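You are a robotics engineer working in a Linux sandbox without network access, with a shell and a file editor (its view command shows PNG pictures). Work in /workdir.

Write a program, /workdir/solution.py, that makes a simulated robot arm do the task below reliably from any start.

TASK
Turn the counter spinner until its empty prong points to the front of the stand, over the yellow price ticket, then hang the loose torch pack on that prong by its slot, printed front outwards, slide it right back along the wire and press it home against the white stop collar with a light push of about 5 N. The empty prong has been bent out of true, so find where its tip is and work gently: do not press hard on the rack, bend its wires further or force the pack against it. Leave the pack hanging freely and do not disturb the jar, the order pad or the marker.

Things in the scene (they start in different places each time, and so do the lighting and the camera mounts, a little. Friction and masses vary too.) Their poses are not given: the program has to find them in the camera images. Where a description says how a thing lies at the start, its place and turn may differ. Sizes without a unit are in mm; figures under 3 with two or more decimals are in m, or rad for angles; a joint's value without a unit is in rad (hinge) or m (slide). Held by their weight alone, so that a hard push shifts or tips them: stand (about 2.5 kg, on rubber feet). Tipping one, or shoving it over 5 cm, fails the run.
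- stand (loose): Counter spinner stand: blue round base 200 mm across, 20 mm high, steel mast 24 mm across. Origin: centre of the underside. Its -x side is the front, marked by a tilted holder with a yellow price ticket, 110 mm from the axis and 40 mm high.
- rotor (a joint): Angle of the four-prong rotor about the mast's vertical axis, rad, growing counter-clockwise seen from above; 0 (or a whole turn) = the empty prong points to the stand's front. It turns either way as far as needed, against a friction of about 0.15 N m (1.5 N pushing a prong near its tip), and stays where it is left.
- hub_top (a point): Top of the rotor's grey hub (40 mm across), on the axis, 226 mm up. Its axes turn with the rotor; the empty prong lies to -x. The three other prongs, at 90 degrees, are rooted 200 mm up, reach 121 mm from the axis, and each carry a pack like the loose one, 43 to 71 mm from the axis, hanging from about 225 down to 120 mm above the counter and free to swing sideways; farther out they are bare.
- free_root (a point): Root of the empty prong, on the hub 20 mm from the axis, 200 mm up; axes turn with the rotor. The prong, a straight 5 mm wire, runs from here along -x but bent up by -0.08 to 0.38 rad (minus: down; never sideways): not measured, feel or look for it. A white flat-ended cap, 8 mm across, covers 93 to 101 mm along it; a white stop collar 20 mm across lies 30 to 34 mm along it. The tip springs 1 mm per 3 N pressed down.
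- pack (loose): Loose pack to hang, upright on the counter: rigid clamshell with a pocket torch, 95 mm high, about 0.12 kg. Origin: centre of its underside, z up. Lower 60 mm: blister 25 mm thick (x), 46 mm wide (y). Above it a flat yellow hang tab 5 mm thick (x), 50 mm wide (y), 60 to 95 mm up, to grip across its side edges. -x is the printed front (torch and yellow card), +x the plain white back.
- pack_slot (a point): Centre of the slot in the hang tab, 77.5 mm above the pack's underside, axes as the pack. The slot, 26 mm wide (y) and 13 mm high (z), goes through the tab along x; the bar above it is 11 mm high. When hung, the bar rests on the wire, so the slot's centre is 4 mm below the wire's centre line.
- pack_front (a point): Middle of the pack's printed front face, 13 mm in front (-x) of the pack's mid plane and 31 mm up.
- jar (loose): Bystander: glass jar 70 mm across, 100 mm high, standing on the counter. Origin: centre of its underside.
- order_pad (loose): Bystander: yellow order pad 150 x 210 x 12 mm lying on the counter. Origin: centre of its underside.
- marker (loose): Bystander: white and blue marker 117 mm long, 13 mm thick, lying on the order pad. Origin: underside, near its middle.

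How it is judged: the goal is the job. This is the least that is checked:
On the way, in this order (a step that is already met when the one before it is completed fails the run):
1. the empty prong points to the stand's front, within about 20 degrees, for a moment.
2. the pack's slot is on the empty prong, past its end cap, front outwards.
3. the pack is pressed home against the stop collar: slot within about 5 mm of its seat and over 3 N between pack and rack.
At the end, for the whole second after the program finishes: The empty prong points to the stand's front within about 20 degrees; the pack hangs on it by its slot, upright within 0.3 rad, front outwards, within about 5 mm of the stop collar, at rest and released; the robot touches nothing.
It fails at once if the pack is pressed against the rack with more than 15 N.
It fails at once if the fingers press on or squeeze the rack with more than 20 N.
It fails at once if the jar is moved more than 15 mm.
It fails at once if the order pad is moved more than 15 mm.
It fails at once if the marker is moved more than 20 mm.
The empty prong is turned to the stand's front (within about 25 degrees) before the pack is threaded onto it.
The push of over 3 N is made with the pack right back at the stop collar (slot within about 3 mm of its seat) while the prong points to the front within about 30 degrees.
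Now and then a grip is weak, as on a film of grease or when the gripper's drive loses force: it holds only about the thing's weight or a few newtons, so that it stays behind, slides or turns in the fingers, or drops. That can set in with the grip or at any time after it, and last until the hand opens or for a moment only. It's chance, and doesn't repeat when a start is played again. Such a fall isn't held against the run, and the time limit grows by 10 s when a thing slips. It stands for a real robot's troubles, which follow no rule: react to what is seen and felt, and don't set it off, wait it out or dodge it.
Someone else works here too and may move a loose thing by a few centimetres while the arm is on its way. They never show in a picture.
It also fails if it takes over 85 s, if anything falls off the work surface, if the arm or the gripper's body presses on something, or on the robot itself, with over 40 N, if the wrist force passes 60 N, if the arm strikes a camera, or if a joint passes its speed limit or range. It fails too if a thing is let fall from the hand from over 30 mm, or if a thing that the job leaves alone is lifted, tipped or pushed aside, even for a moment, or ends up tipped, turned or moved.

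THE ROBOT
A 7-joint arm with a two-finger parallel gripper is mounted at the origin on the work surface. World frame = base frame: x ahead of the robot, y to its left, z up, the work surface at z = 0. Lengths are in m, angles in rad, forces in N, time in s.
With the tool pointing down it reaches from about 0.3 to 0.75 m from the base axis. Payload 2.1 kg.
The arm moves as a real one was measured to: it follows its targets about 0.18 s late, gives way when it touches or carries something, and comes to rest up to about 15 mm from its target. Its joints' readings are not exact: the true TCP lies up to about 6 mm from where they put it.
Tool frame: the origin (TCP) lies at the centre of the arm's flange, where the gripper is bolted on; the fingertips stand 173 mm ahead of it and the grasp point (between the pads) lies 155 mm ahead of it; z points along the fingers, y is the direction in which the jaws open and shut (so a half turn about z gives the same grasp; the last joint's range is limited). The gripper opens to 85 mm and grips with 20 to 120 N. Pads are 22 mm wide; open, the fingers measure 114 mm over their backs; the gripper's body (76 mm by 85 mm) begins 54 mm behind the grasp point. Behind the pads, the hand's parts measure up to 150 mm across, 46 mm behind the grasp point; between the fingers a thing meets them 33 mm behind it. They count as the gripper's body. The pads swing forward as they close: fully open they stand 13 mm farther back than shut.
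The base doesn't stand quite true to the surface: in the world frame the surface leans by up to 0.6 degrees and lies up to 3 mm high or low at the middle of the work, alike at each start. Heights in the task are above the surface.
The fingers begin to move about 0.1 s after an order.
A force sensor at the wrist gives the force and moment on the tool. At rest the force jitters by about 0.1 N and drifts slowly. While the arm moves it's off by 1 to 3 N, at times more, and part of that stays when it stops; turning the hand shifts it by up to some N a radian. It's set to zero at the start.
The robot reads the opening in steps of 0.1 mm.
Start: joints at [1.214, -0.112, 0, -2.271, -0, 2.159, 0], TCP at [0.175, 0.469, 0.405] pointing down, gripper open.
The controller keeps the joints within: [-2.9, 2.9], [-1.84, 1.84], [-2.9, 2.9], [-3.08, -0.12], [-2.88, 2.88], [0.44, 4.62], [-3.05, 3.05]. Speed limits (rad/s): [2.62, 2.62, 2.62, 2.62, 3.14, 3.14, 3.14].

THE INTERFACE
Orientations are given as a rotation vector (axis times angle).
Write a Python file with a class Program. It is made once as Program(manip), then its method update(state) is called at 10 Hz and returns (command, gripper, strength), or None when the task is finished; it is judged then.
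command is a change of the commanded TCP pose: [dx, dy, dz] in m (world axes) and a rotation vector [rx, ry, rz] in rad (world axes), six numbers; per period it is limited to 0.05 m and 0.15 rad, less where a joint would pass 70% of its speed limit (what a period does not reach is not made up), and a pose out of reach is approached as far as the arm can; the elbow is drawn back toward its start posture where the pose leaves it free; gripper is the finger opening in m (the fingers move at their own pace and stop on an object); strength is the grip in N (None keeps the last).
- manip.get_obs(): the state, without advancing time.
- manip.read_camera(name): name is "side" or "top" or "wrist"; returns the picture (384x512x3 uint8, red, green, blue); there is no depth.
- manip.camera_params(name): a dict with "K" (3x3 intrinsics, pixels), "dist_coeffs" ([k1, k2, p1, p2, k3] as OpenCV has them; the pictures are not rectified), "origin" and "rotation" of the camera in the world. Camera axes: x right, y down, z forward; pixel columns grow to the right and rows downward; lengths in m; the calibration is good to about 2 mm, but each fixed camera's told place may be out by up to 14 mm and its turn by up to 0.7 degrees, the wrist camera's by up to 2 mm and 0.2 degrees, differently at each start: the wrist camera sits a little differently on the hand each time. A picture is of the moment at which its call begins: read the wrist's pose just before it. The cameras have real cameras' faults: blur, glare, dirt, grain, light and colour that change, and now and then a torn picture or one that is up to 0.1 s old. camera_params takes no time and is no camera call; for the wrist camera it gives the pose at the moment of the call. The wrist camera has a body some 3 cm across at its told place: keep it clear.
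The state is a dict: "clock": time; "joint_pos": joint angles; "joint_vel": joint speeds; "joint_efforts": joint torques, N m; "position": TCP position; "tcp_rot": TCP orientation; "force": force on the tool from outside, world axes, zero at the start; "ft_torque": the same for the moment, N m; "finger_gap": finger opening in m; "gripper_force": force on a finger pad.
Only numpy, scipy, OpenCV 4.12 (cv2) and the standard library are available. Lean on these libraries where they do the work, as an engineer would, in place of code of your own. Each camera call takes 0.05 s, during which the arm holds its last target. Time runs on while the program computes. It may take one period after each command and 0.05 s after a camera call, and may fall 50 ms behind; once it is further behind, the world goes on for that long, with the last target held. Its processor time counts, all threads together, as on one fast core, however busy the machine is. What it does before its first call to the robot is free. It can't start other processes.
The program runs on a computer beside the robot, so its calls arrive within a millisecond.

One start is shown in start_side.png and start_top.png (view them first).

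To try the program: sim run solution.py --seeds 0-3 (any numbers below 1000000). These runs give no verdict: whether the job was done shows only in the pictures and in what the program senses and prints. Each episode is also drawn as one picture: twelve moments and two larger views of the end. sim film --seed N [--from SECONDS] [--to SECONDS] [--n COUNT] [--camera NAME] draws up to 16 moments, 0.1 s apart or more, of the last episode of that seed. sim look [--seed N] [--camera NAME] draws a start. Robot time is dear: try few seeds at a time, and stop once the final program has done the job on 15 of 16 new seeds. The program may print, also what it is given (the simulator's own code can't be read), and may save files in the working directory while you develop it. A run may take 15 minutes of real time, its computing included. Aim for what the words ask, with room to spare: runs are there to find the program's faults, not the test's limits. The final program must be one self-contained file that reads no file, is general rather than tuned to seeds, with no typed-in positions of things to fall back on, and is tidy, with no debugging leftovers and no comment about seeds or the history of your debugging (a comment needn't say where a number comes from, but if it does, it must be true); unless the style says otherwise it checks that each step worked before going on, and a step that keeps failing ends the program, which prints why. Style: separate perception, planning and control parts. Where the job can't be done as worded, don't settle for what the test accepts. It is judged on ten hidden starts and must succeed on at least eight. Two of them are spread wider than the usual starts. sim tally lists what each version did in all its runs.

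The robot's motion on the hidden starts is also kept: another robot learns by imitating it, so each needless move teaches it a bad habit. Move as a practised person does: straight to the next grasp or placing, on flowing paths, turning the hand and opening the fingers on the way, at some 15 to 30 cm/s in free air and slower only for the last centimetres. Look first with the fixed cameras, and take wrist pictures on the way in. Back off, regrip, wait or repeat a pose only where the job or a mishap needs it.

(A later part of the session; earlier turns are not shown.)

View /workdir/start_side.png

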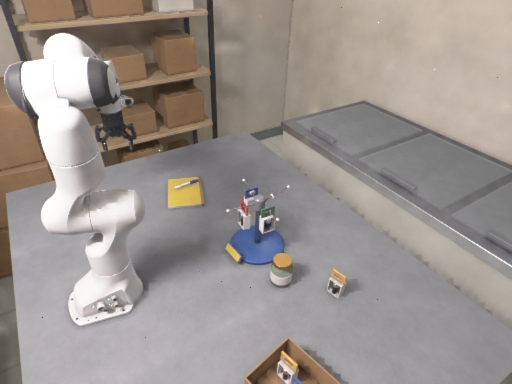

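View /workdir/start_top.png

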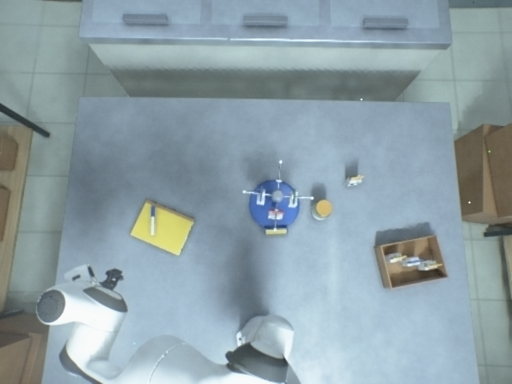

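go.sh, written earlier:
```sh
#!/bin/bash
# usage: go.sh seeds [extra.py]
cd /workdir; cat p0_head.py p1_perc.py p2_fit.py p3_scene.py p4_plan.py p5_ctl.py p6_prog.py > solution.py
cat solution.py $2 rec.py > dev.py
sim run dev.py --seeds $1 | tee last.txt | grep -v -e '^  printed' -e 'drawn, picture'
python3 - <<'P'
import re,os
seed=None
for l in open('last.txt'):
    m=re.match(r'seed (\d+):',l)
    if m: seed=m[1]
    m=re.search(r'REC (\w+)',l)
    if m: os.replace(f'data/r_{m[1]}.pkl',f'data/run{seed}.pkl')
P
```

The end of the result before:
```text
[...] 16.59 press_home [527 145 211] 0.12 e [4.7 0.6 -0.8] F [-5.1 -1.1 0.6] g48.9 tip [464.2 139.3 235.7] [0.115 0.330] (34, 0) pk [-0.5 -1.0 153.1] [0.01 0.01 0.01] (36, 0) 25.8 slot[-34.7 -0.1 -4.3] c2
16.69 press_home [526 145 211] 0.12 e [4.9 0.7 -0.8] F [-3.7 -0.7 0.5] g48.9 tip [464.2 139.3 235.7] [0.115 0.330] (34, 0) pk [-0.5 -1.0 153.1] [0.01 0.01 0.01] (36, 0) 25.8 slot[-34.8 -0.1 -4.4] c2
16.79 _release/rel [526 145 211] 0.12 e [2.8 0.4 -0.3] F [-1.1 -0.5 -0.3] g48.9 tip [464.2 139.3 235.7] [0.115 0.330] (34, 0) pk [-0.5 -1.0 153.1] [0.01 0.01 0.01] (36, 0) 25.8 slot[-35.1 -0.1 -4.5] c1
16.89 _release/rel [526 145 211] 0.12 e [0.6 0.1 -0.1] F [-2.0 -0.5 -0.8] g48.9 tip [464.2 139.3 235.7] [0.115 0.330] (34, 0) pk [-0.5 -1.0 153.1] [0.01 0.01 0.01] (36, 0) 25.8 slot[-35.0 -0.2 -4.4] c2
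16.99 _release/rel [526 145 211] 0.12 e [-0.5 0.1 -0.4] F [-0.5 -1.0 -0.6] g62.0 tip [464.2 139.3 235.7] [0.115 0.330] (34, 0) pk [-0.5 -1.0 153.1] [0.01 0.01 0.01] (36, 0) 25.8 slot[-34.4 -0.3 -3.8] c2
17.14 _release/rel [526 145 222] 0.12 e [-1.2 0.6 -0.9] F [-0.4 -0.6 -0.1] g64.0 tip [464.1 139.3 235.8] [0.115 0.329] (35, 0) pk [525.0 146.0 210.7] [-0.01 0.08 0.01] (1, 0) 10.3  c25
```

```bash
cd /workdir && cat > fstat.py <<'E'
import pickle,sys,numpy as np
np.set_printoptions(precision=1,suppress=True,linewidth=200)
for s in sys.argv[1:]:
    log,_=pickle.load(open(f'data/run{s}.pkl','rb'))
    o=[]
    for ph in ('turn','pick','carry','thread','rel'):
        L=[l for l in log if l['phase'].lstrip('_').startswith(ph)]
        if not L: continue
        F=np.array([l['st']['force'] for l in L]);n=np.linalg.norm(F,axis=1);k=n.argmax()
        o.append('%s max %.1f %s @%.1f last %.1f zmax %.1f'%(ph,n[k],F[k],L[k]['st']['clock'],np.minimum(n[1:],n[:-1]).max(),F[:,2].max()))
    print(s,' | '.join(o))
E
python3 fstat.py 0 1 2 3 5 7 9 10 11 12 14; cat summ.py
```

```text
0 turn max 4.7 [ 2.9  3.2 -1.8] @3.5 last 3.9 zmax 0.7 | pick max 2.6 [ 0.7 -1.8  1.7] @5.8 last 1.9 zmax 1.8 | carry max 3.4 [-2.4 -1.8 -1.7] @10.8 last 3.4 zmax -0.1 | thread max 2.2 [ 0.8 -0.8 -1.8] @16.2 last 1.8 zmax -1.2 | rel max 2.4 [ 0.3 -1.2 -2.1] @19.0 last 2.2 zmax 0.4
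1 turn max 4.8 [-0.8 -4.7  0.7] @5.0 last 4.7 zmax 3.1 | pick max 3.4 [-1.9  1.   2.6] @7.8 last 2.8 zmax 2.6 | carry max 4.0 [ 0.3  2.  -3.5] @12.1 last 2.8 zmax 0.8 | thread max 2.3 [-0.  -0.5 -2.3] @17.4 last 1.9 zmax -1.1
2 turn max 4.8 [ 3.6  2.7 -1.8] @4.0 last 3.9 zmax 1.9 | pick max 2.2 [-0.6 -1.8 -1.1] @6.6 last 1.8 zmax 1.9 | carry max 4.4 [-0.7 -0.9 -4.3] @9.8 last 2.1 zmax 1.1 | thread max 1.8 [ 0.2 -0.1 -1.8] @13.1 last 1.8 zmax -0.8
3 turn max 4.4 [ 0.  -4.4  0.1] @4.0 last 3.5 zmax 1.2 | pick max 2.9 [ 1.5 -0.1 -2.4] @7.1 last 2.0 zmax 0.9 | carry max 4.2 [-0.2 -0.3 -4.2] @9.1 last 3.5 zmax 0.1 | thread max 2.6 [-1.2 -0.8 -2.2] @16.0 last 1.8 zmax -1.3 | rel max 3.6 [-3.5  0.   0.9] @17.9 last 3.4 zmax 1.3
5 turn max 4.1 [-2.9 -1.3  2.6] @3.2 last 3.3 zmax 3.1 | pick max 3.8 [0.  3.8 0.5] @4.8 last 3.1 zmax 2.5 | carry max 3.3 [ 0.2  0.2 -3.3] @8.4 last 2.8 zmax 0.4 | thread max 1.7 [-0.1 -0.8 -1.5] @12.6 last 1.2 zmax -0.4 | rel max 3.0 [-3.   0.1  0.4] @16.8 last 1.6 zmax 0.5
7 turn max 4.6 [-3.  -3.3  1. ] @4.9 last 4.3 zmax 1.7 | pick max 3.6 [-1.6  3.2  0.8] @6.2 last 2.1 zmax 2.3 | carry max 3.1 [-0.2 -0.6 -3. ] @9.7 last 2.8 zmax 1.1 | thread max 2.1 [-0.9 -0.6 -1.9] @15.6 last 1.4 zmax -0.4 | rel max 2.8 [-2.6 -0.4  1. ] @17.0 last 2.5 zmax 1.0
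9 turn max 4.9 [ 3.2  2.6 -2.6] @3.6 last 4.4 zmax 1.6 | pick max 23.6 [-4.4  3.5 22.9] @8.6 last 2.2 zmax 22.9 | carry max 3.9 [-1.1 -0.8 -3.7] @9.1 last 3.4 zmax -0.6 | thread max 2.4 [-1.1 -0.8 -1.9] @13.1 last 2.2 zmax -1.4 | rel max 2.2 [-2.  -0.5 -0.8] @16.9 last 1.4 zmax 0.3
10 turn max 5.9 [5.4 2.5 0.4] @4.8 last 4.8 zmax 0.9 | pick max 2.8 [ 0.7 -2.3  1.4] @7.9 last 2.2 zmax 1.8 | carry max 4.4 [-0.6 -0.8 -4.3] @11.0 last 2.7 zmax -0.3 | thread max 2.2 [ 0.   0.  -2.2] @14.0 last 1.7 zmax -1.1 | rel max 2.2 [ 1.2 -0.  -1.9] @17.6 last 1.8 zmax 1.0
11 turn max 4.6 [-0.6 -4.5  0.5] @3.5 last 3.6 zmax 1.6 | pick max 3.2 [-2.5  2.  -0.2] @6.5 last 2.9 zmax 2.0 | carry max 3.1 [-1.1 -2.8 -0.8] @9.1 last 2.5 zmax 0.6 | thread max 1.7 [ 0.8  0.2 -1.5] @13.4 last 1.3 zmax -0.6 | rel max 2.4 [-2.2  0.6  0.9] @17.2 last 1.1 zmax 0.9
12 turn max 5.1 [ 3.5 -3.3 -1.7] @3.7 last 3.9 zmax 1.5 | pick max 3.6 [-1.9  2.   2.3] @6.2 last 2.8 zmax 3.0 | carry max 3.4 [-0.1  0.7 -3.3] @11.3 last 2.9 zmax 1.3 | thread max 2.0 [-0.7  0.5 -1.8] @15.2 last 1.5 zmax -0.8 | rel max 2.0 [1.2 1.1 1.2] @19.3 last 1.6 zmax 1.2
14 turn max 5.5 [ 4.4  2.7 -1.9] @3.9 last 5.0 zmax 1.6 | pick max 18.6 [-5.3 -1.2 17.8] @8.6 last 1.7 zmax 17.8 | carry max 3.2 [ 0.8  1.7 -2.6] @16.6 last 2.4 zmax -0.0 | thread max 1.8 [ 0.5  0.2 -1.7] @22.7 last 1.5 zmax -0.9 | rel max 1.6 [-1.6 -0.1  0.2] @28.7 last 1.4 zmax 1.0
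exec(open('dbg.py').read())
for s in sys.argv[1:]:
    log,pics=load(s);ph=lambda k:[l for l in log if l['phase'].startswith(k)]
    def slot(l): return Rack(l['rack']).prong.inv()(toolof(l['st'])(l['pack'][:3]))
    tip=lambda l:Rack(l['rack']).prong(-.101*EX)
    th,pr=ph('thread'),ph('press');L=log[-1]
    if not th or not pr: print(s,'incomplete');continue
    ent=min(th,key=lambda l:abs(slot(l)[0]+.102));ride=[slot(l)[2] for l in pr if -.06<slot(l)[0]<-.041]
    print(s,'T',fmt([ph(k)[-1]['st']['clock'] for k in ('turn','pick','carry','thread','press')]+[L['st']['clock']],1),'yaw %.2f'%ent['pose'][3],'rotor-front %.2f bend %.2f'%(wrap(L['rack'][5]-L['front']),L['rack'][6]),'entry',fmt(slot(ent)[1:]),'dtip',fmt(tip(ent)-tip(pr[-1])),'ride %.1f'%(1000*np.mean(ride or [0])),'press',fmt(slot(pr[-3])),'end',fmt(Rack(L['rack']).prong.inv()(L['pack'][:3])),fmt(L['pack'][3:],1,2),'held',fmt(ent['pack'][:3]),'q7 %.2f'%max(abs(l['st']['joint_pos'][6]) for l in log),'cpu %.0f'%(1000*max(l['cpu'] for l in log[1:])))
```

```bash
cd /workdir && cat > ed.py <<'E'
import re
def sub(f,a,b):
    s=open(f).read(); assert s.count(a)==1,(f,a,s.count(a)); open(f,'w').write(s.replace(a,b))
def between(f,a,b,new):
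    s=open(f).read(); i=s.index(a); j=s.index(b,i) if b else len(s); open(f,'w').write(s[:i]+new+s[j:])
E
cat > e1.py <<'E'
from ed import *
sub('p3_scene.py',"        self.rack_seen = -np.inf\n","        self.rack_seen, self.rack_moved = -np.inf, False\n")
between('p3_scene.py','    def expect_rotor','    def expect_pack','''    def expect_rotor(self, yaw, doubt):
        track = self.rack_track
        track.state[Rack.YAW] += wrap(yaw - track.state[Rack.YAW])
        track.drift(Rack.spread(0.001, 0, doubt, 0.03, 0, 0))
        track.fixes, track.rival = 0, None

''')
between('p3_scene.py','        if guess is not None:\n','    def rack_by_colour','''        shift = 0.0 if guess is None else np.linalg.norm(guess[:2] - track.state[:2])
        if guess is not None:
            if shift > 0.012:
                fixes = [best_fix(fixes, 0.55)]
            area = area + np.diag(Rack.spread([0.003, 0.003, 0], 0, 0.03, 0.03, 0, 0) ** 2)
            fixes.append(fit_edges(view, Rack, guess, area, solids))
        elif not track.fixes:
            return
        noise = self.noise(Rack.spread(0.0004, 0.004, 0.004, 0.008, 0.008, 0.00025),
                           track.state[:3])
        agrees = any(fixes) and track.add(best_fix(fixes, 0.42), noise)
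        self.rack_moved = not agrees and shift > 0.016 and track.fixes >= 2
        if agrees:
            self.rack_seen = self.clock
            self.watch_ticket(solids)

''')
sub('p4_plan.py',"sense * 0.5\n","sense * 0.72\n")
sub('p4_plan.py',"PUSH_GIVE = 0.005 ","PUSH_GIVE = 0.008 ")
sub('p4_plan.py','''    """Put the shut fingers down behind a loaded prong and push it round to the stand's side.

    The prong is the one whose way leads past the near side of the stand. Returns the route
    to the end of the push, and the one from there up and clear.''','''    """Put the shut fingers down between two prongs and push a loaded one round to the side.

    The prong is the one whose way leads past the near side of the stand. Returns the route
    to the end of the push, and the one from there up and clear.''')
sub('p4_plan.py','''def viewing_pose(place, yaw, rack):
    """A pose from which the wrist camera looks down on a place, above everything."""
    point = place + 0.03 * heading(yaw)
    return downward(point, yaw - wrist_excess(point, yaw), OVER_RACK)''','''def viewing_pose(place, yaw):
    """A pose from which the wrist camera looks down on a place, above everything."""
    point = place + 0.03 * heading(yaw)
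    return downward(point, yaw - wrist_excess(point, yaw), OVER_RACK + 0.02)''')
sub('p5_ctl.py','''    @property
    def leg(self):''','''    @property
    def leg(self):''')
P='p6_prog.py'
sub(P,'''class Failure(Exception):''','''class OffTheWire(Mishap):
    """The pack is still held, but is not lined up with the prong."""


class Failure(Exception):''')
between(P,'        for _ in range(8):\n','    # ---- moving','''        for _ in range(10):
            try:
                if mishap:
                    yield from self.recover(mishap)
                if not scene.in_hand:
                    yield from self.fetch_pack()
                if not self.threaded:
                    yield from self.thread()
                yield from self.press_home()
                yield from self.release()
                return
            except Mishap as error:
                mishap = error
                yield from self.give_way(mishap)
        raise Failure(f"too many mishaps, the last: {mishap}")

    def fetch_pack(self):
        """End with the rotor turned and the pack in the hand, before the prong or on it."""
        if self.rotor_error() > 1.5 * FRONT_TOLERANCE:
            yield from self.turn_rotor()
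        if self.threaded:
            yield from self.regrip_on_wire()
            return
        for _ in range(4):
            if self.scene.rest is UPRIGHT:
                yield from self.pick()
                yield from self.carry()
                return
            yield from self.stand_pack_up()
        raise Failure("the fallen pack will not stand up")

''')
sub(P,"            long_turn = abs(route[-1][0][3] - arm.pose[3]) > 1.0 and not follower.waiting\n",
"            long_turn = abs(route[-1][0][3] - arm.pose[3]) > 0.8 and abs(arm.pose[3] - yaw) > 0.1\n            yaw = arm.pose[3]\n")
sub(P,"        follower, waited, period = Follower(arm, route, end_speed), 0.0, 0\n        self.follower = follower\n",
"        follower = self.follower = Follower(arm, route, end_speed)\n        waited, period, yaw = 0.0, 0, arm.pose[3]\n")
between(P,'    def turn_rotor','    def pick','''    def turn_rotor(self):
        self.arm.opening = 0.0
        for _ in range(4):
            try:
                yield from self.push_prong()
            except Mishap as mishap:
                yield from self.give_way(mishap)
                yield from self.find_rack_again()
            if self.rotor_error() < FRONT_TOLERANCE:
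                return
        raise Failure("the empty prong will not come to the front")

    def push_prong(self):
        scene, arm = self.scene, self.arm
        amount = wrap(scene.front - scene.rack.yaw)
        sense, start = np.sign(amount), arm.pose

        def routes():
            return turning_route(scene.rack, amount + wrap(scene.front - scene.rack.yaw - amount),
                                 scene.front, sense)

        def plan():
            route = routes()[0]
            rise = start + 0.35 * (route[0][0] - start)
            rise[2] = max(rise[2], OVER_RACK)
            return [(rise, FAST)] + route

        def watch():
            if self.follower.leg < 3.6:
                scene.watch_rack()

        def check():
            if scene.rack_moved and 2.3 < self.follower.leg < 3.6:
                raise Mishap("the stand has moved")
            if arm.force[2] > 6.0:
                raise Mishap("the fingers have come down on the rack")

        def rack_found():
            return scene.rack_track.sure and not scene.rack_moved

        yield from self.follow(plan, watch, check=check,
                               wait=(2, rack_found, "the wrist camera does not find the rack"))
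        yield from self.pause(0.1)
        scene.expect_rotor(scene.front, 0.08)
        yield from self.move(*routes()[1], watchers=[scene.watch_turning_rack], end_speed=0.1)
        yield from self.pause(1.0, scene.watch_rack, until=rack_found)
        if not rack_found():
            raise Mishap("the wrist camera does not find the turned rotor")

''')
sub(P,'''        yield from self.follow(plan, scene.watch_rack, scene.watch_loose_pack,
                               wait=(3, lambda: scene.pack_track.sure and scene.pack_track.misses < 3,
                                     "the wrist camera does not find the pack"))
''','''        def pack_found():
            return scene.pack_track.sure and scene.pack_track.misses < 3

        yield from self.follow(plan, scene.watch_rack, scene.watch_loose_pack,
                               wait=(3, pack_found, "the wrist camera does not find the pack"))
''')
between(P,'    def look_over_prong','    def thread','''    def beside_wire(self, length, height=0.0, aside=0.0, lean=None):
        """The hand pose that puts the held pack's slot at this place along the wire's line."""
        target = on_wire(self.scene.rack, length, -height, lean, aside)
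        return carrying_pose(target, self.scene.pack, self.arm.pose[3])

    def line_up(self, way):
        """Bring the held pack by some way to where the threading starts."""
        yield from self.follow(lambda: way() + [(self.beside_wire(STANDOFF + 0.03), BRISK),
                                                (self.beside_wire(STANDOFF), 0.045)],
                               self.scene.watch_held_pack, self.scene.watch_rack,
                               end_speed=0.02, check=self.check_grip)

    def look_over_prong(self, found):
        """Raise the pack beside and above the prong for a full view, then line up again."""
        at, watchers = self.beside_wire, (self.scene.watch_held_pack, self.scene.watch_rack)
        yield from self.follow(lambda: [(at(STANDOFF + 0.04), SLOW),
                                        (at(STANDOFF + 0.04, 0.11), BRISK),
                                        (at(0.07, 0.125, -0.07, 0.0), BRISK)],
                               *watchers, check=self.check_grip)
        yield from self.pause(1.0, *watchers, until=found)
        if not found():
            raise Mishap("the wrist camera does not find the empty prong")
        yield from self.line_up(lambda: [(at(STANDOFF + 0.04, 0.11), BRISK)])

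    def check_threading(self):
        """Note whether the slot is on the wire, and object if it has gone past beside it."""
        along, aside, above = self.slot_on_prong()
        in_line = abs(aside) < 0.011 and abs(above) < 0.009
        self.threaded = in_line and along < PRONG_LENGTH - 0.004
        if not in_line and along < PRONG_LENGTH + 0.008:
            raise OffTheWire("the prong is not in line with the slot")
        return along, aside, above

''')
between(P,'    def thread','    def press_home','''    def thread(self):
        """Pass the slot over the cap. If the cap meets the tab, try a little higher and lower."""
        scene, arm = self.scene, self.arm
        length, deadline = STANDOFF, arm.clock + 12
        for lift in (0.0, 0.002, -0.002, 0.004, -0.004):
            zero, waited, blocked = arm.force, 0.0, False
            while not blocked or length < STANDOFF - 0.003:
                self.observe(scene.watch_held_pack, scene.watch_rack)
                along, aside, above = self.check_threading()
                self.check_grip()
                if arm.lasting_force > BUMP or arm.clock > deadline:
                    self.threaded = False
                    raise OffTheWire("the pack is held up on the rack")
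                if not blocked and (zero - arm.force) @ scene.rack.prong.R[:, 0] > 2.5:
                    print(f"At {arm.clock:.1f} s: the cap meets the tab.")
                    arm.halt()
                    blocked, length = True, along
                entering = PRONG_LENGTH + 0.003 < length < PRONG_LENGTH + 0.009
                aimed = abs(above - lift) < 0.001 and abs(aside) < 0.003 and scene.rack_track.sure
                if blocked:
                    length += 0.03 * arm.period
                elif entering and waited < 1.0 and not aimed:
                    waited += arm.period
                else:
                    length -= 0.022 * arm.period
                arm.steer(self.beside_wire(length, lift), 0.05)
                yield
                if along < THREADED + 0.006 and not blocked:
                    return
            yield from self.pause(0.3, scene.watch_held_pack, scene.watch_rack)
        raise Mishap("the slot will not pass the cap")

''')
between(P,'    def press_home','    def release','''    def press_home(self):
        """Slide back with the pack riding lightly on the wire, and push it on to the collar."""
        scene, arm = self.scene, self.arm
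        rack, held = scene.rack, scene.pack
        now = tool_frame(arm.pose) @ held
        first, _, first_drop = -rack.prong.inv()(now.p)
        first_lean = (rack.frame.inv() @ now).R[0, 2]
        length, zero, give, pressed, deadline = first, arm.force, np.zeros(2), 0, arm.clock + 8

        def steer(length):
            target = on_wire(rack, length, drop, lean, give[0])
            arm.steer(carrying_pose(target, held, arm.pose[3]), 0.06)

        while pressed < 3:
            self.observe(scene.watch_held_pack, *([] if arm.touching else [scene.watch_rack]))
            along = self.check_threading()[0]
            self.check_grip(0.003)
            if not arm.touching:
                rack, held = scene.rack, scene.pack
            force = (arm.force - zero) @ rack.prong.R
            push, at_collar = -force[0], along < SEAT + 0.006
            if along < SEAT - 0.007 or arm.clock > deadline:
                raise Mishap("the collar is not felt")
            if arm.lasting_force > BUMP + 2:
                raise Mishap("the pack is held up on the rack")
            if not at_collar and push < 2:
                zero = zero - 0.3 * push * rack.prong.R[:, 0]
            arm.touching = arm.touching or (at_collar and push > 1.5)
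            pressed += push > PRESS - 0.5

            to_go = max(0, length - SEAT - 0.004) * (push < 2.5)
            length -= arm.period * min(0.003 * (PRESS + 0.4 - push) + 2.5 * to_go, 0.05)
            share = np.clip((first - length) / np.array([0.015, 0.035]), 0, 1)
            excess = force[1:] - np.clip(force[1:], [-1.5, 0.6 * share[0] - 0.3], [1.5, 1.5])
            give = limit(give + 0.003 * arm.period * excess, 0.003)
            drop = first_drop + share[0] * (HANG_DROP + 0.0005 - first_drop) - give[1]
            lean = first_lean + share[1] * (pressing_lean(rack) - first_lean)
            steer(length)
            yield
        if along > SEAT + 0.003:
            raise Mishap("the pack sticks short of the collar")
        print(f"Pressed home with {push:.1f} N, {1000 * (along - SEAT):+.1f} mm from the seat.")

        # Ease off with the wire in the middle of the slot, or the pack swings when let go.
        give[0], drop = 0.0, -self.slot_on_prong()[2]
        for period in range(10):
            self.observe()
            aside = self.slot_on_prong()[1]
            if period > 2 and abs(aside) < 0.0008:
                break
            give[0] -= 0.15 * aside * (period > 2)
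            steer(along - 0.0005)
            yield

''')
sub(P,'''        yield from self.open_hand(AJAR)
        if scene.in_hand:
            slot''','''        if scene.in_hand and arm.gap > TAB_WIDTH - 0.006:
            for play in np.linspace(0.0005, 0.003, 5):
                self.observe()
                arm.opening = TAB_WIDTH + play
                yield
        yield from self.open_hand(AJAR)
        if scene.in_hand:
            slot''')
sub(P,'''        def still():
            return len(plumb_lines) >= 4 and np.ptp(plumb_lines[-4:], axis=0).max() < 0.018
''','''        def still():
            allowed = 0.02 + 0.0003 * len(plumb_lines)
            return len(plumb_lines) >= 4 and np.ptp(plumb_lines[-4:], axis=0).max() < allowed
''')
sub(P,'''        yield from self.pause(3.0, watch, until=still)
''','''        yield from self.pause(12.0, watch, until=lambda: still() or scene.pack_track.misses > 8)
''')
between(P,'    def recover','    def regrip_on_wire','''    def give_way(self, mishap):
        """Report a mishap, stop, and yield to whatever the hand presses on."""
        arm = self.arm
        print(f"At {arm.clock:.1f} s: {mishap}.")
        arm.halt()
        for _ in range(8):
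            if np.linalg.norm(arm.force) > 4.0:
                arm.steer(arm.pose + np.r_[arm.force, 0, 0, 0], 0.04)
            yield
            self.observe()
            if np.linalg.norm(arm.force) < 4.0:
                break

    def recover(self, mishap):
        """Get back to a state from which the job can go on."""
        scene, arm = self.scene, self.arm
        if isinstance(mishap, OffTheWire):
            arm.touching = False
            back = max(0.005, STANDOFF + 0.025 - self.slot_on_prong()[0])
            out = arm.pose - np.r_[back * scene.rack.prong.R[:, 0], 0, 0, 0]
            yield from self.line_up(lambda: [(out, SLOW)])
            return
        if self.threaded:
            yield from self.let_go_on_wire()
            return
        place = arm.tool(scene.pack.p) if scene.in_hand else scene.pack.p
        if scene.in_hand and arm.gap > TAB_WIDTH - 0.006:
            place = yield from self.put_down()
        yield from self.open_hand(OPEN)
        if scene.in_hand:
            scene.expect_pack(place_pack(UPRIGHT, place * [1, 1, 0]), UPRIGHT, 0.0)
        yield from self.find_pack_again(place)

    def find_rack_again(self):
        """Rise out of the rack and look, from here or else from over its hub."""
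        scene, arm = self.scene, self.arm
        scene.expect_rotor(scene.rack.yaw, 0.4)
        for view in (downward(arm.pose, arm.pose[3], OVER_RACK + 0.005),
                     viewing_pose(scene.rack.centre, arm.pose[3]) + [0, 0, 0.04, 0, 0, 0]):
            yield from self.move((view, BRISK), watchers=[scene.watch_rack])
            yield from self.pause(0.8, scene.watch_rack, until=lambda: scene.rack_track.sure)
            if scene.rack_track.sure:
                return
        if scene.survey():
            raise Failure("the rack cannot be found")

''')
sub(P,"viewing_pose(place, yaw, scene.rack)","viewing_pose(place, yaw)")
E
python3 e1.py && ./go.sh 13,12
```

```text
seed 13: ran (21.71 s, 0.21 s of it while the program computed)
  peaks (forces smoothed over 0.04 s; joint_speed as a share of its limit): {'wrist_N': 6.28, 'joint_speed': 0.33}; upsets: ['stand was moved 32 mm at 2.5 s']
    At 2.6 s: the stand has moved.
    Pressed home with 5.1 N, -0.6 mm from the seat.
    Done: the pack hangs at the collar.
    REC d974ed t=20.3
seed 12: ran (21.63 s, 0.18 s of it while the program computed)
  peaks (forces smoothed over 0.04 s; joint_speed as a share of its limit): {'wrist_N': 5.3, 'joint_speed': 0.44}
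    Pressed home with 5.3 N, -0.2 mm from the seat.
    Done: the pack hangs at the collar.
    REC 96347f t=20.2
2 run
```

```bash
cd /workdir && export OMP_NUM_THREADS=1 OPENBLAS_NUM_THREADS=1; sed -i 's/        if scene.survey():/        if scene.survey() == "stand":/' p6_prog.py; python3 summ.py 13 12; python3 swing.py 13 12 | grep -v -e yaw -e sup; python3 show.py 13 2.2 7 1 | cut -c1-130; python3 show.py 12 16 19.5 1 | cut -c1-215
```

```text
13 bend 0.34 t0 19.4
   roll [-23 -22 -21 -20 -23 -19]
   pitch [110 114 115 117 104 104]
   x [-35 -35 -35 -35 -35 -35]
   y [1 1 1 1 0 0]
   z [-4 -5 -4 -5 -5 -5]
12 bend 0.01 t0 19.4
   roll [-3 -6 -4 -9 -9 -7]
   pitch [-23 -5 -12 1 1 -6]
   x [-38 -38 -38 -37 -37 -37]
   y [0 0 0 0 0 -0]
   z [-4 -4 -4 -5 -4 -4]
2.34 fetch_pack/t [397 71 249] 0.88 e [2.5 -2.7 -7.2] F [0.5 -0.9 0.6] g0.0 tip [428.6 -11.9 236.5] [0.988 0.345] (6, 0) pk [372.1
2.49 fetch_pack/t [397 73 229] 0.89 e [-1.5 0.3 -8.2] F [1.1 0.3 1.9] g0.0 tip [428.6 -11.8 236.9] [0.987 0.348] (7, 0) pk [372.1 
2.64 fetch_pack/t [400 71 248] 0.88 e [0.0 0.0 0.0] F [0.3 -0.2 0.5] g0.0 tip [428.6 -11.8 236.9] [0.987 0.348] (7, 1) pk [372.1 -
2.79 fetch_pack/t [400 71 251] 0.88 e [0.4 -0.4 16.7] F [1.0 0.9 -1.4] g0.0 tip [428.6 -11.8 236.9] [0.987 0.348] (0, 2) pk [372.1
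2.94 fetch_pack/t [400 71 267] 0.88 e [-1.3 0.1 13.0] F [0.8 0.3 -0.2] g0.0 tip [410.1 -38.0 238.0] [0.985 0.347] (2, 0) pk [372.1
3.09 fetch_pack/t [400 71 279] 0.88 e [-2.3 -0.5 9.5] F [-0.5 0.5 -0.4] g0.0 tip [410.1 -38.0 238.1] [0.985 0.347] (3, 0) pk [372.
3.24 fetch_pack/t [400 71 286] 0.88 e [-2.7 -1.2 8.9] F [0.9 0.3 0.6] g0.0 tip [410.1 -38.1 238.2] [0.985 0.348] (4, 0) pk [372.1 
3.39 fetch_pack/t [400 71 290] 0.88 e [-2.7 -1.0 5.4] F [0.2 -0.1 -0.6] g0.0 tip [410.0 -38.3 238.3] [0.984 0.348] (5, 0) pk [372.
3.54 fetch_pack/t [400 71 290] 0.88 e [-2.5 -0.0 2.3] F [0.4 0.2 0.6] g0.0 tip [410.0 -38.3 238.3] [0.983 0.349] (6, 0) pk [372.1 
3.69 fetch_pack/t [395 65 291] 0.88 e [-1.9 0.5 1.1] F [0.4 0.1 -0.0] g0.0 tip [410.0 -38.3 238.2] [0.983 0.349] (7, 0) pk [372.1 
3.84 fetch_pack/t [386 54 293] 0.89 e [-3.0 -0.5 1.1] F [0.1 0.9 -0.1] g0.0 tip [410.0 -38.4 238.3] [0.983 0.350] (8, 0) pk [372.1
3.99 fetch_pack/t [381 48 290] 0.89 e [-6.6 -0.8 2.5] F [1.3 0.3 0.3] g0.0 tip [410.0 -38.4 239.0] [0.982 0.354] (9, 0) pk [372.1 
4.14 fetch_pack/t [379 45 277] 0.89 e [-7.9 0.4 1.4] F [1.2 0.2 -0.4] g0.0 tip [410.1 -38.4 239.3] [0.981 0.355] (10, 0) pk [372.1
4.29 fetch_pack/t [379 44 256] 0.89 e [-5.2 2.8 -4.0] F [0.0 -0.3 0.7] g0.0 tip [410.1 -38.6 239.3] [0.980 0.356] (11, 0) pk [372.
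4.44 fetch_pack/t [379 45 236] 0.89 e [-3.1 3.3 -9.4] F [0.4 -1.5 2.0] g0.0 tip [410.2 -38.6 239.3] [0.980 0.357] (12, 0) pk [372.
4.59 fetch_pack/t [379 49 221] 0.89 e [-2.2 2.4 -10.2] F [0.0 -0.9 1.6] g0.0 tip [410.2 -38.4 239.3] [0.980 0.357] (13, 0) pk [372
4.74 fetch_pack/t [378 57 219] 0.89 e [-1.6 1.4 -6.0] F [-0.5 -0.3 -1.0] g0.0 tip [409.8 -38.2 239.3] [0.980 0.357] (14, 0) pk [37
4.89 fetch_pack/t [380 75 219] 0.89 e [-0.7 0.1 0.7] F [0.7 -0.5 -1.1] g0.0 tip [409.8 -38.2 239.3] [0.980 0.357] (14, 0) pk [372.
5.04 fetch_pack/t [386 95 219] 0.89 e [0.1 2.5 3.9] F [-0.7 -0.8 -0.4] g0.0 tip [409.8 -38.2 239.3] [0.980 0.357] (14, 0) pk [372.
5.19 fetch_pack/t [397 114 219] 0.89 e [2.0 7.1 2.0] F [0.8 0.2 0.6] g0.0 tip [409.8 -38.2 239.3] [0.980 0.357] (14, 0) pk [372.1 
5.34 fetch_pack/t [411 129 219] 0.89 e [4.7 8.3 -0.6] F [0.1 -0.6 0.6] g0.0 tip [409.8 -38.2 239.3] [0.980 0.357] (14, 0) pk [372.
5.49 fetch_pack/t [428 141 219] 0.89 e [7.5 10.2 -1.1] F [-2.0 -1.4 0.8] g-0.0 tip [409.8 -38.2 239.3] [0.980 0.357] (14, 0) pk [3
5.64 fetch_pack/t [447 149 219] 0.89 e [10.3 11.3 -1.1] F [-2.7 -1.6 -0.1] g0.0 tip [409.8 -38.2 239.3] [0.980 0.357] (14, 0) pk [
5.79 fetch_pack/t [461 152 219] 0.89 e [12.2 10.8 -1.1] F [-1.4 -2.2 0.4] g0.0 tip [409.8 -38.2 239.3] [0.980 0.357] (14, 0) pk [3
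5.94 fetch_pack/t [469 153 219] 0.89 e [11.3 9.2 -0.5] F [-1.7 -2.3 3.3] g0.0 tip [409.8 -38.2 239.3] [0.980 0.357] (14, 0) pk [37
6.09 fetch_pack/t [473 153 219] 0.89 e [8.0 6.2 0.6] F [-1.3 -1.3 1.6] g-0.0 tip [409.8 -38.2 239.3] [0.980 0.357] (14, 0) pk [372
6.24 fetch_pack/t [474 153 219] 0.89 e [5.8 3.9 1.6] F [-1.4 -1.5 1.4] g-0.0 tip [409.8 -38.2 239.3] [0.980 0.357] (14, 0) pk [372
6.34 fetch_pack/t [474 153 219] 0.89 e [4.6 3.0 2.0] F [-1.2 -1.0 1.1] g-0.0 tip [409.8 -38.2 239.3] [0.980 0.357] (14, 0) pk [372
6.49 fetch_pack/t [471 153 226] 0.89 e [2.2 2.2 2.3] F [-1.0 -1.5 1.0] g-0.0 tip [358.7 76.3 236.7] [-0.155 0.336] (1, 0) pk [372.
6.64 fetch_pack/t [465 153 244] 0.89 e [0.4 1.5 4.6] F [-0.5 -0.6 -0.9] g-0.0 tip [358.9 78.2 236.4] [-0.170 0.334] (2, 0) pk [372
6.79 fetch_pack/t [464 153 269] 0.89 e [-3.1 -1.5 10.5] F [1.4 -0.0 -1.0] g0.0 tip [358.9 78.2 236.3] [-0.171 0.333] (3, 0) pk [37
6.94 fetch_pack/t [464 153 285] 0.89 e [-4.4 -3.9 14.7] F [-1.1 1.8 -2.2] g0.0 tip [358.9 78.1 236.3] [-0.171 0.333] (4, 0) pk [37
16.07 press_home [433 85 199] -0.19 e [1.1 0.5 -0.3] F [-0.7 0.7 -0.8] g49.1 tip [373.5 96.4 205.5] [-0.186 0.010] (30, 0) pk [-0.4 0.0 150.5] [0.00 -0.00 0.00] (40, 0) 21.4 slot[-49.9 -0.8 -4.3] c22
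16.23 press_home [436 85 199] -0.19 e [0.1 0.0 -0.0] F [-0.3 0.3 -0.0] g49.1 tip [373.5 96.5 205.3] [-0.185 0.010] (31, 0) pk [-0.4 0.0 150.5] [0.00 -0.00 0.00] (41, 0) 21.9 slot[-43.4 -0.2 -4.2] c23
16.38 press_home [439 84 199] -0.19 e [-1.2 -1.1 -0.0] F [0.1 0.0 -0.2] g49.1 tip [374.0 96.5 205.0] [-0.185 0.010] (32, 0) pk [-0.4 0.0 150.5] [0.00 0.00 0.00] (42, 0) 22.4 slot[-39.2 1.1 -4.0] c22
16.52 press_home [439 84 200] -0.19 e [-1.0 -2.1 0.1] F [-5.3 0.5 2.3] g49.1 tip [373.7 96.6 205.3] [-0.185 0.011] (33, 0) pk [-0.4 0.0 150.4] [0.00 0.00 0.00] (43, 0) 22.8 slot[-36.3 2.0 -4.5] c23
16.68 press_home [441 84 201] -0.19 e [1.2 -2.3 0.5] F [-2.6 0.2 1.5] g49.1 tip [373.7 96.6 205.3] [-0.185 0.011] (33, 0) pk [-0.4 0.0 150.4] [0.00 0.00 -0.00] (44, 0) 23.3 slot[-36.6 2.0 -4.6] c14
16.82 press_home [442 84 201] -0.19 e [1.8 -2.3 1.4] F [-3.1 0.9 -0.1] g49.1 tip [373.7 96.6 205.3] [-0.185 0.011] (33, 0) pk [-0.4 0.0 150.4] [0.00 0.00 -0.00] (45, 0) 23.7 slot[-36.5 1.9 -4.3] c21
16.98 press_home [443 84 201] -0.19 e [3.3 -2.5 1.8] F [-4.6 0.9 0.4] g49.1 tip [373.7 96.6 205.3] [-0.185 0.011] (33, 0) pk [-0.4 0.0 150.4] [0.00 0.00 -0.00] (46, 0) 24.2 slot[-36.4 1.8 -4.2] c15
17.12 press_home [443 84 201] -0.19 e [4.3 -2.6 1.9] F [-5.0 0.8 -0.0] g49.1 tip [373.7 96.6 205.3] [-0.185 0.011] (33, 0) pk [-0.4 0.0 150.4] [0.00 0.00 -0.00] (47, 0) 24.7 slot[-36.4 1.8 -4.2] c14
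17.27 press_home [443 84 201] -0.19 e [4.8 -2.7 2.1] F [-5.5 0.7 0.3] g49.1 tip [373.7 96.6 205.3] [-0.185 0.011] (33, 0) pk [-0.4 0.0 150.5] [0.00 0.00 -0.00] (48, 0) 25.1 slot[-36.4 1.8 -4.2] c14
17.43 press_home [443 84 201] -0.19 e [5.2 -2.8 2.2] F [-6.0 1.1 0.1] g49.1 tip [373.7 96.6 205.3] [-0.185 0.011] (33, 0) pk [-0.4 0.0 150.5] [0.00 0.00 -0.00] (49, 0) 25.6 slot[-36.3 1.8 -4.2] c16
17.52 press_home [438 85 199] -0.19 e [5.3 -2.8 2.3] F [-5.6 1.0 0.3] g49.1 tip [373.7 96.6 205.3] [-0.185 0.011] (33, 0) pk [-0.4 0.0 150.5] [0.00 0.00 -0.00] (49, 0) 25.6 slot[-36.3 1.8 -4.2] c2
17.62 press_home [438 85 199] -0.19 e [5.4 -2.9 2.4] F [-5.5 0.2 -0.3] g49.1 tip [373.7 96.6 205.3] [-0.185 0.011] (33, 0) pk [-0.4 0.0 150.5] [0.00 0.00 -0.00] (49, 0) 25.6 slot[-36.3 1.9 -4.2] c2
17.73 press_home [438 85 199] -0.19 e [2.4 -3.0 1.0] F [-2.3 -0.3 -1.3] g49.1 tip [373.7 96.6 205.3] [-0.185 0.011] (33, 0) pk [-0.4 0.0 150.5] [0.00 0.00 -0.00] (49, 0) 25.6 slot[-36.6 2.6 -4.3] c2
17.82 press_home [438 84 199] -0.19 e [0.3 -2.7 0.0] F [-2.4 0.6 -0.9] g49.1 tip [373.7 96.6 205.3] [-0.185 0.011] (33, 0) pk [-0.4 0.0 150.5] [0.00 0.00 -0.00] (49, 0) 25.6 slot[-36.6 2.6 -4.3] c2
17.93 press_home [438 84 199] -0.19 e [0.3 -2.6 -0.0] F [-3.1 1.0 -0.6] g49.1 tip [373.7 96.6 205.3] [-0.185 0.011] (33, 0) pk [-0.4 0.0 150.5] [0.00 0.00 -0.00] (49, 0) 25.6 slot[-36.5 2.5 -4.3] c2
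18.02 press_home [438 84 199] -0.19 e [0.3 -2.7 0.1] F [-3.1 1.3 0.7] g49.1 tip [373.7 96.6 205.3] [-0.185 0.011] (33, 0) pk [-0.4 0.0 150.5] [0.00 0.00 -0.00] (49, 0) 25.6 slot[-36.5 2.4 -4.4] c2
18.12 press_home [438 83 199] -0.19 e [0.2 -3.1 0.2] F [-3.0 1.0 0.1] g49.1 tip [373.7 96.6 205.3] [-0.185 0.011] (33, 0) pk [-0.4 0.0 150.5] [0.00 0.00 -0.00] (49, 0) 25.6 slot[-36.6 2.4 -4.4] c2
18.23 press_home [438 83 199] -0.19 e [0.1 -3.4 0.2] F [-2.9 1.5 0.6] g49.1 tip [373.7 96.6 205.3] [-0.185 0.011] (33, 0) pk [-0.4 0.0 150.5] [0.00 0.00 -0.00] (49, 0) 25.6 slot[-36.5 2.3 -4.5] c2
18.32 press_home [438 83 199] -0.19 e [0.1 -3.4 0.2] F [-3.1 1.6 0.5] g49.1 tip [373.7 96.6 205.3] [-0.185 0.011] (33, 0) pk [-0.4 0.0 150.5] [0.00 0.00 -0.00] (49, 0) 25.6 slot[-36.5 2.0 -4.5] c2
18.43 press_home [438 82 199] -0.19 e [0.2 -3.2 0.2] F [-3.4 1.3 0.8] g49.1 tip [373.7 96.6 205.3] [-0.185 0.011] (33, 0) pk [-0.4 0.0 150.5] [0.00 0.00 -0.00] (49, 0) 25.6 slot[-36.5 1.5 -4.5] c2
18.52 release/let_ [438 82 199] -0.19 e [0.2 -3.1 0.2] F [-2.9 1.3 0.5] g49.1 tip [373.7 96.6 205.3] [-0.185 0.011] (33, 0) pk [-0.4 0.0 150.5] [0.00 0.00 -0.00] (49, 0) 25.6 slot[-36.5 1.0 -4.5] c2
18.62 release/let_ [438 82 199] -0.19 e [0.2 -3.2 0.2] F [-3.2 1.0 0.5] g49.1 tip [373.7 96.6 205.3] [-0.185 0.011] (33, 0) pk [-0.4 0.0 150.5] [0.00 0.00 -0.00] (49, 0) 25.6 slot[-36.5 0.8 -4.5] c2
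18.73 release/let_ [438 82 199] -0.19 e [-1.1 -2.5 -0.2] F [-0.2 1.0 0.8] g50.5 tip [373.7 96.6 205.3] [-0.185 0.011] (33, 0) pk [-0.4 0.0 150.5] [0.00 0.00 -0.00] (49, 0) 25.6 slot[-35.2 0.3 -4.1] c2
18.82 release/let_ [438 82 199] -0.19 e [-2.4 -1.5 -0.6] F [-0.2 1.0 0.6] g51.1 tip [373.7 96.6 205.3] [-0.185 0.011] (33, 0) pk [-0.4 0.0 150.5] [0.00 0.00 -0.00] (49, 0) 25.6 slot[-33.7 -0.5 -3.7] c2
18.93 release/let_ [438 82 199] -0.19 e [-2.8 -1.1 -0.7] F [-0.1 0.1 0.6] g51.7 tip [373.7 96.6 205.3] [-0.185 0.011] (33, 0) pk [-0.4 0.0 150.5] [0.00 0.00 -0.00] (49, 0) 25.6 slot[-33.3 -0.7 -3.6] c2
19.02 release/let_ [438 82 199] -0.19 e [-2.7 -1.5 -0.7] F [-0.1 0.1 0.4] g52.4 tip [373.7 96.6 205.3] [-0.185 0.011] (33, 0) pk [-0.4 0.0 150.5] [0.00 0.00 -0.00] (49, 0) 25.6 slot[-33.4 -0.3 -3.6] c2
19.12 release/let_ [438 82 199] -0.19 e [-2.6 -2.2 -0.7] F [-0.5 0.4 0.5] g53.0 tip [373.7 96.6 205.3] [-0.185 0.011] (33, 0) pk [-0.4 0.0 150.5] [0.00 0.00 -0.00] (49, 0) 25.6 slot[-33.7 0.3 -3.6] c2
19.23 release/let_ [438 82 199] -0.19 e [-2.4 -2.6 -0.6] F [-0.2 0.7 0.4] g63.7 tip [373.7 96.6 205.3] [-0.185 0.011] (33, 0) pk [-0.4 0.0 150.5] [0.00 0.00 -0.00] (49, 0) 25.6 slot[-33.9 0.7 -3.6] c2
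19.38 release/let_ [438 82 209] -0.19 e [-2.2 -2.2 -0.4] F [-0.2 0.4 0.5] g64.0 tip [373.5 96.6 205.4] [-0.185 0.011] (34, 0) pk [436.3 84.7 200.5] [-0.01 -0.02 -0.06] (1, 0) 100.4  c23
Traceback (most recent call last):
  File "/workdir/summ.py", line 9, in <module>
    print(s,'T',fmt([ph(k)[-1]['st']['clock'] for k in ('turn','pick','carry','thread','press')]+[L['st']['clock']],1),'yaw %.2f'%ent['pose'][3],'rotor-front %.2f bend %.2f'%(wrap(L['rack'][5]-L['front']),L['rack'][6]),'entry',fmt(slot(ent)[1:]),'dtip',fmt(tip(ent)-tip(pr[-1])),'ride %.1f'%(1000*np.mean(ride or [0])),'press',fmt(slot(pr[-3])),'end',fmt(Rack(L['rack']).prong.inv()(L['pack'][:3])),fmt(L['pack'][3:],1,2),'held',fmt(ent['pack'][:3]),'q7 %.2f'%max(abs(l['st']['joint_pos'][6]) for l in log),'cpu %.0f'%(1000*max(l['cpu'] for l in log[1:])))
                     ~~~~~^^^^
IndexError: list index out of range
```

```bash
cd /workdir && sed -i 's/steer(along - 0.0005)/steer(along + 0.001)/; s/period > 2 and abs(aside) < 0.0008/period > 2 and abs(aside) < 0.001/' p6_prog.py
sed -i "s/l\['phase'\].startswith(k)/k in l['phase']/" summ.py; sed -i "s/l\['phase'\]\[:12\]/'\/'.join(x[:7] for x in l['phase'].split('\/') if x!='fetch_pack')[:23]/" show.py
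cat > inj.py <<'E'

_upd=Program.update
def _update(self,st):
    r=_upd(self,st)
    if r is None: return r
    g=self.job; names=[]
    while g is not None and hasattr(g,'gi_code'): names.append(g.gi_code.co_name); g=g.gi_yieldfrom
    d=self.__dict__
    if PHASE in names and 't0' not in d: d['t0']=st['clock']+DELAY
    if 't0' in d and st['clock']>=d['t0'] and not d.get('over'):
        if r[1]>0 or st['clock']>d['t0']+LAST: d['over']=True
        else:
            if not d.get('said'): print('INJECT %.1f'%st['clock']); d['said']=1
            return r[0],0.0507,r[2]
    return r
Program.update=_update
E
mk(){ echo "PHASE,DELAY,LAST='$2',$3,$4" > $1; cat inj.py >> $1; }; mk iA.py carry 0 0.9; mk iB.py carry 1.6 0.5; mk iC.py press_home 0.5 3; mk iD.py thread 0.2 0.5
./go.sh 4 iA.py; ./go.sh 6 iC.py; ./go.sh 8 iB.py
```

```text
seed 4: ran (26.97 s, 0.42 s of it while the program computed)
  peaks (forces smoothed over 0.04 s; joint_speed as a share of its limit): {'wrist_N': 5.39, 'joint_speed': 0.24}
    INJECT 8.9
    At 9.9 s: the pack has left the fingers.
    At 10.4 s: the pack has left the fingers.
    Pressed home with 4.7 N, -1.5 mm from the seat.
    Done: the pack hangs at the collar.
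    REC c644b4 t=25.5
1 run
seed 6: ran (28.54 s, 0.29 s of it while the program computed)
  peaks (forces smoothed over 0.04 s; joint_speed as a share of its limit): {'wrist_N': 5.8, 'joint_speed': 0.44}
    INJECT 14.1
    At 15.0 s: the pack has left the fingers.
    At 20.1 s: the pack slips in the fingers.
    Pressed home with 5.0 N, -0.7 mm from the seat.
    Done: the pack hangs at the collar.
    REC b1ad4d t=27.0
1 run
seed 8: ran (55.53 s, 1.63 s of it while the program computed)
  peaks (forces smoothed over 0.04 s; joint_speed as a share of its limit): {'wrist_N': 15.56, 'joint_speed': 0.69}
    INJECT 10.2
    At 11.0 s: the pack has left the fingers.
    At 29.7 s: the hand met something.
    At 34.4 s: the hand met something.
    At 36.7 s: the hand met something.
    At 40.5 s: the hand met something.
    At 42.9 s: the hand met something.
    At 46.7 s: the hand met something.
    At 49.0 s: the hand met something.
    At 51.3 s: the hand met something.
    At 53.7 s: the hand met something.
    Stopped: too many mishaps, the last: the hand met something.
    REC 897a15 t=53.9
1 run
```

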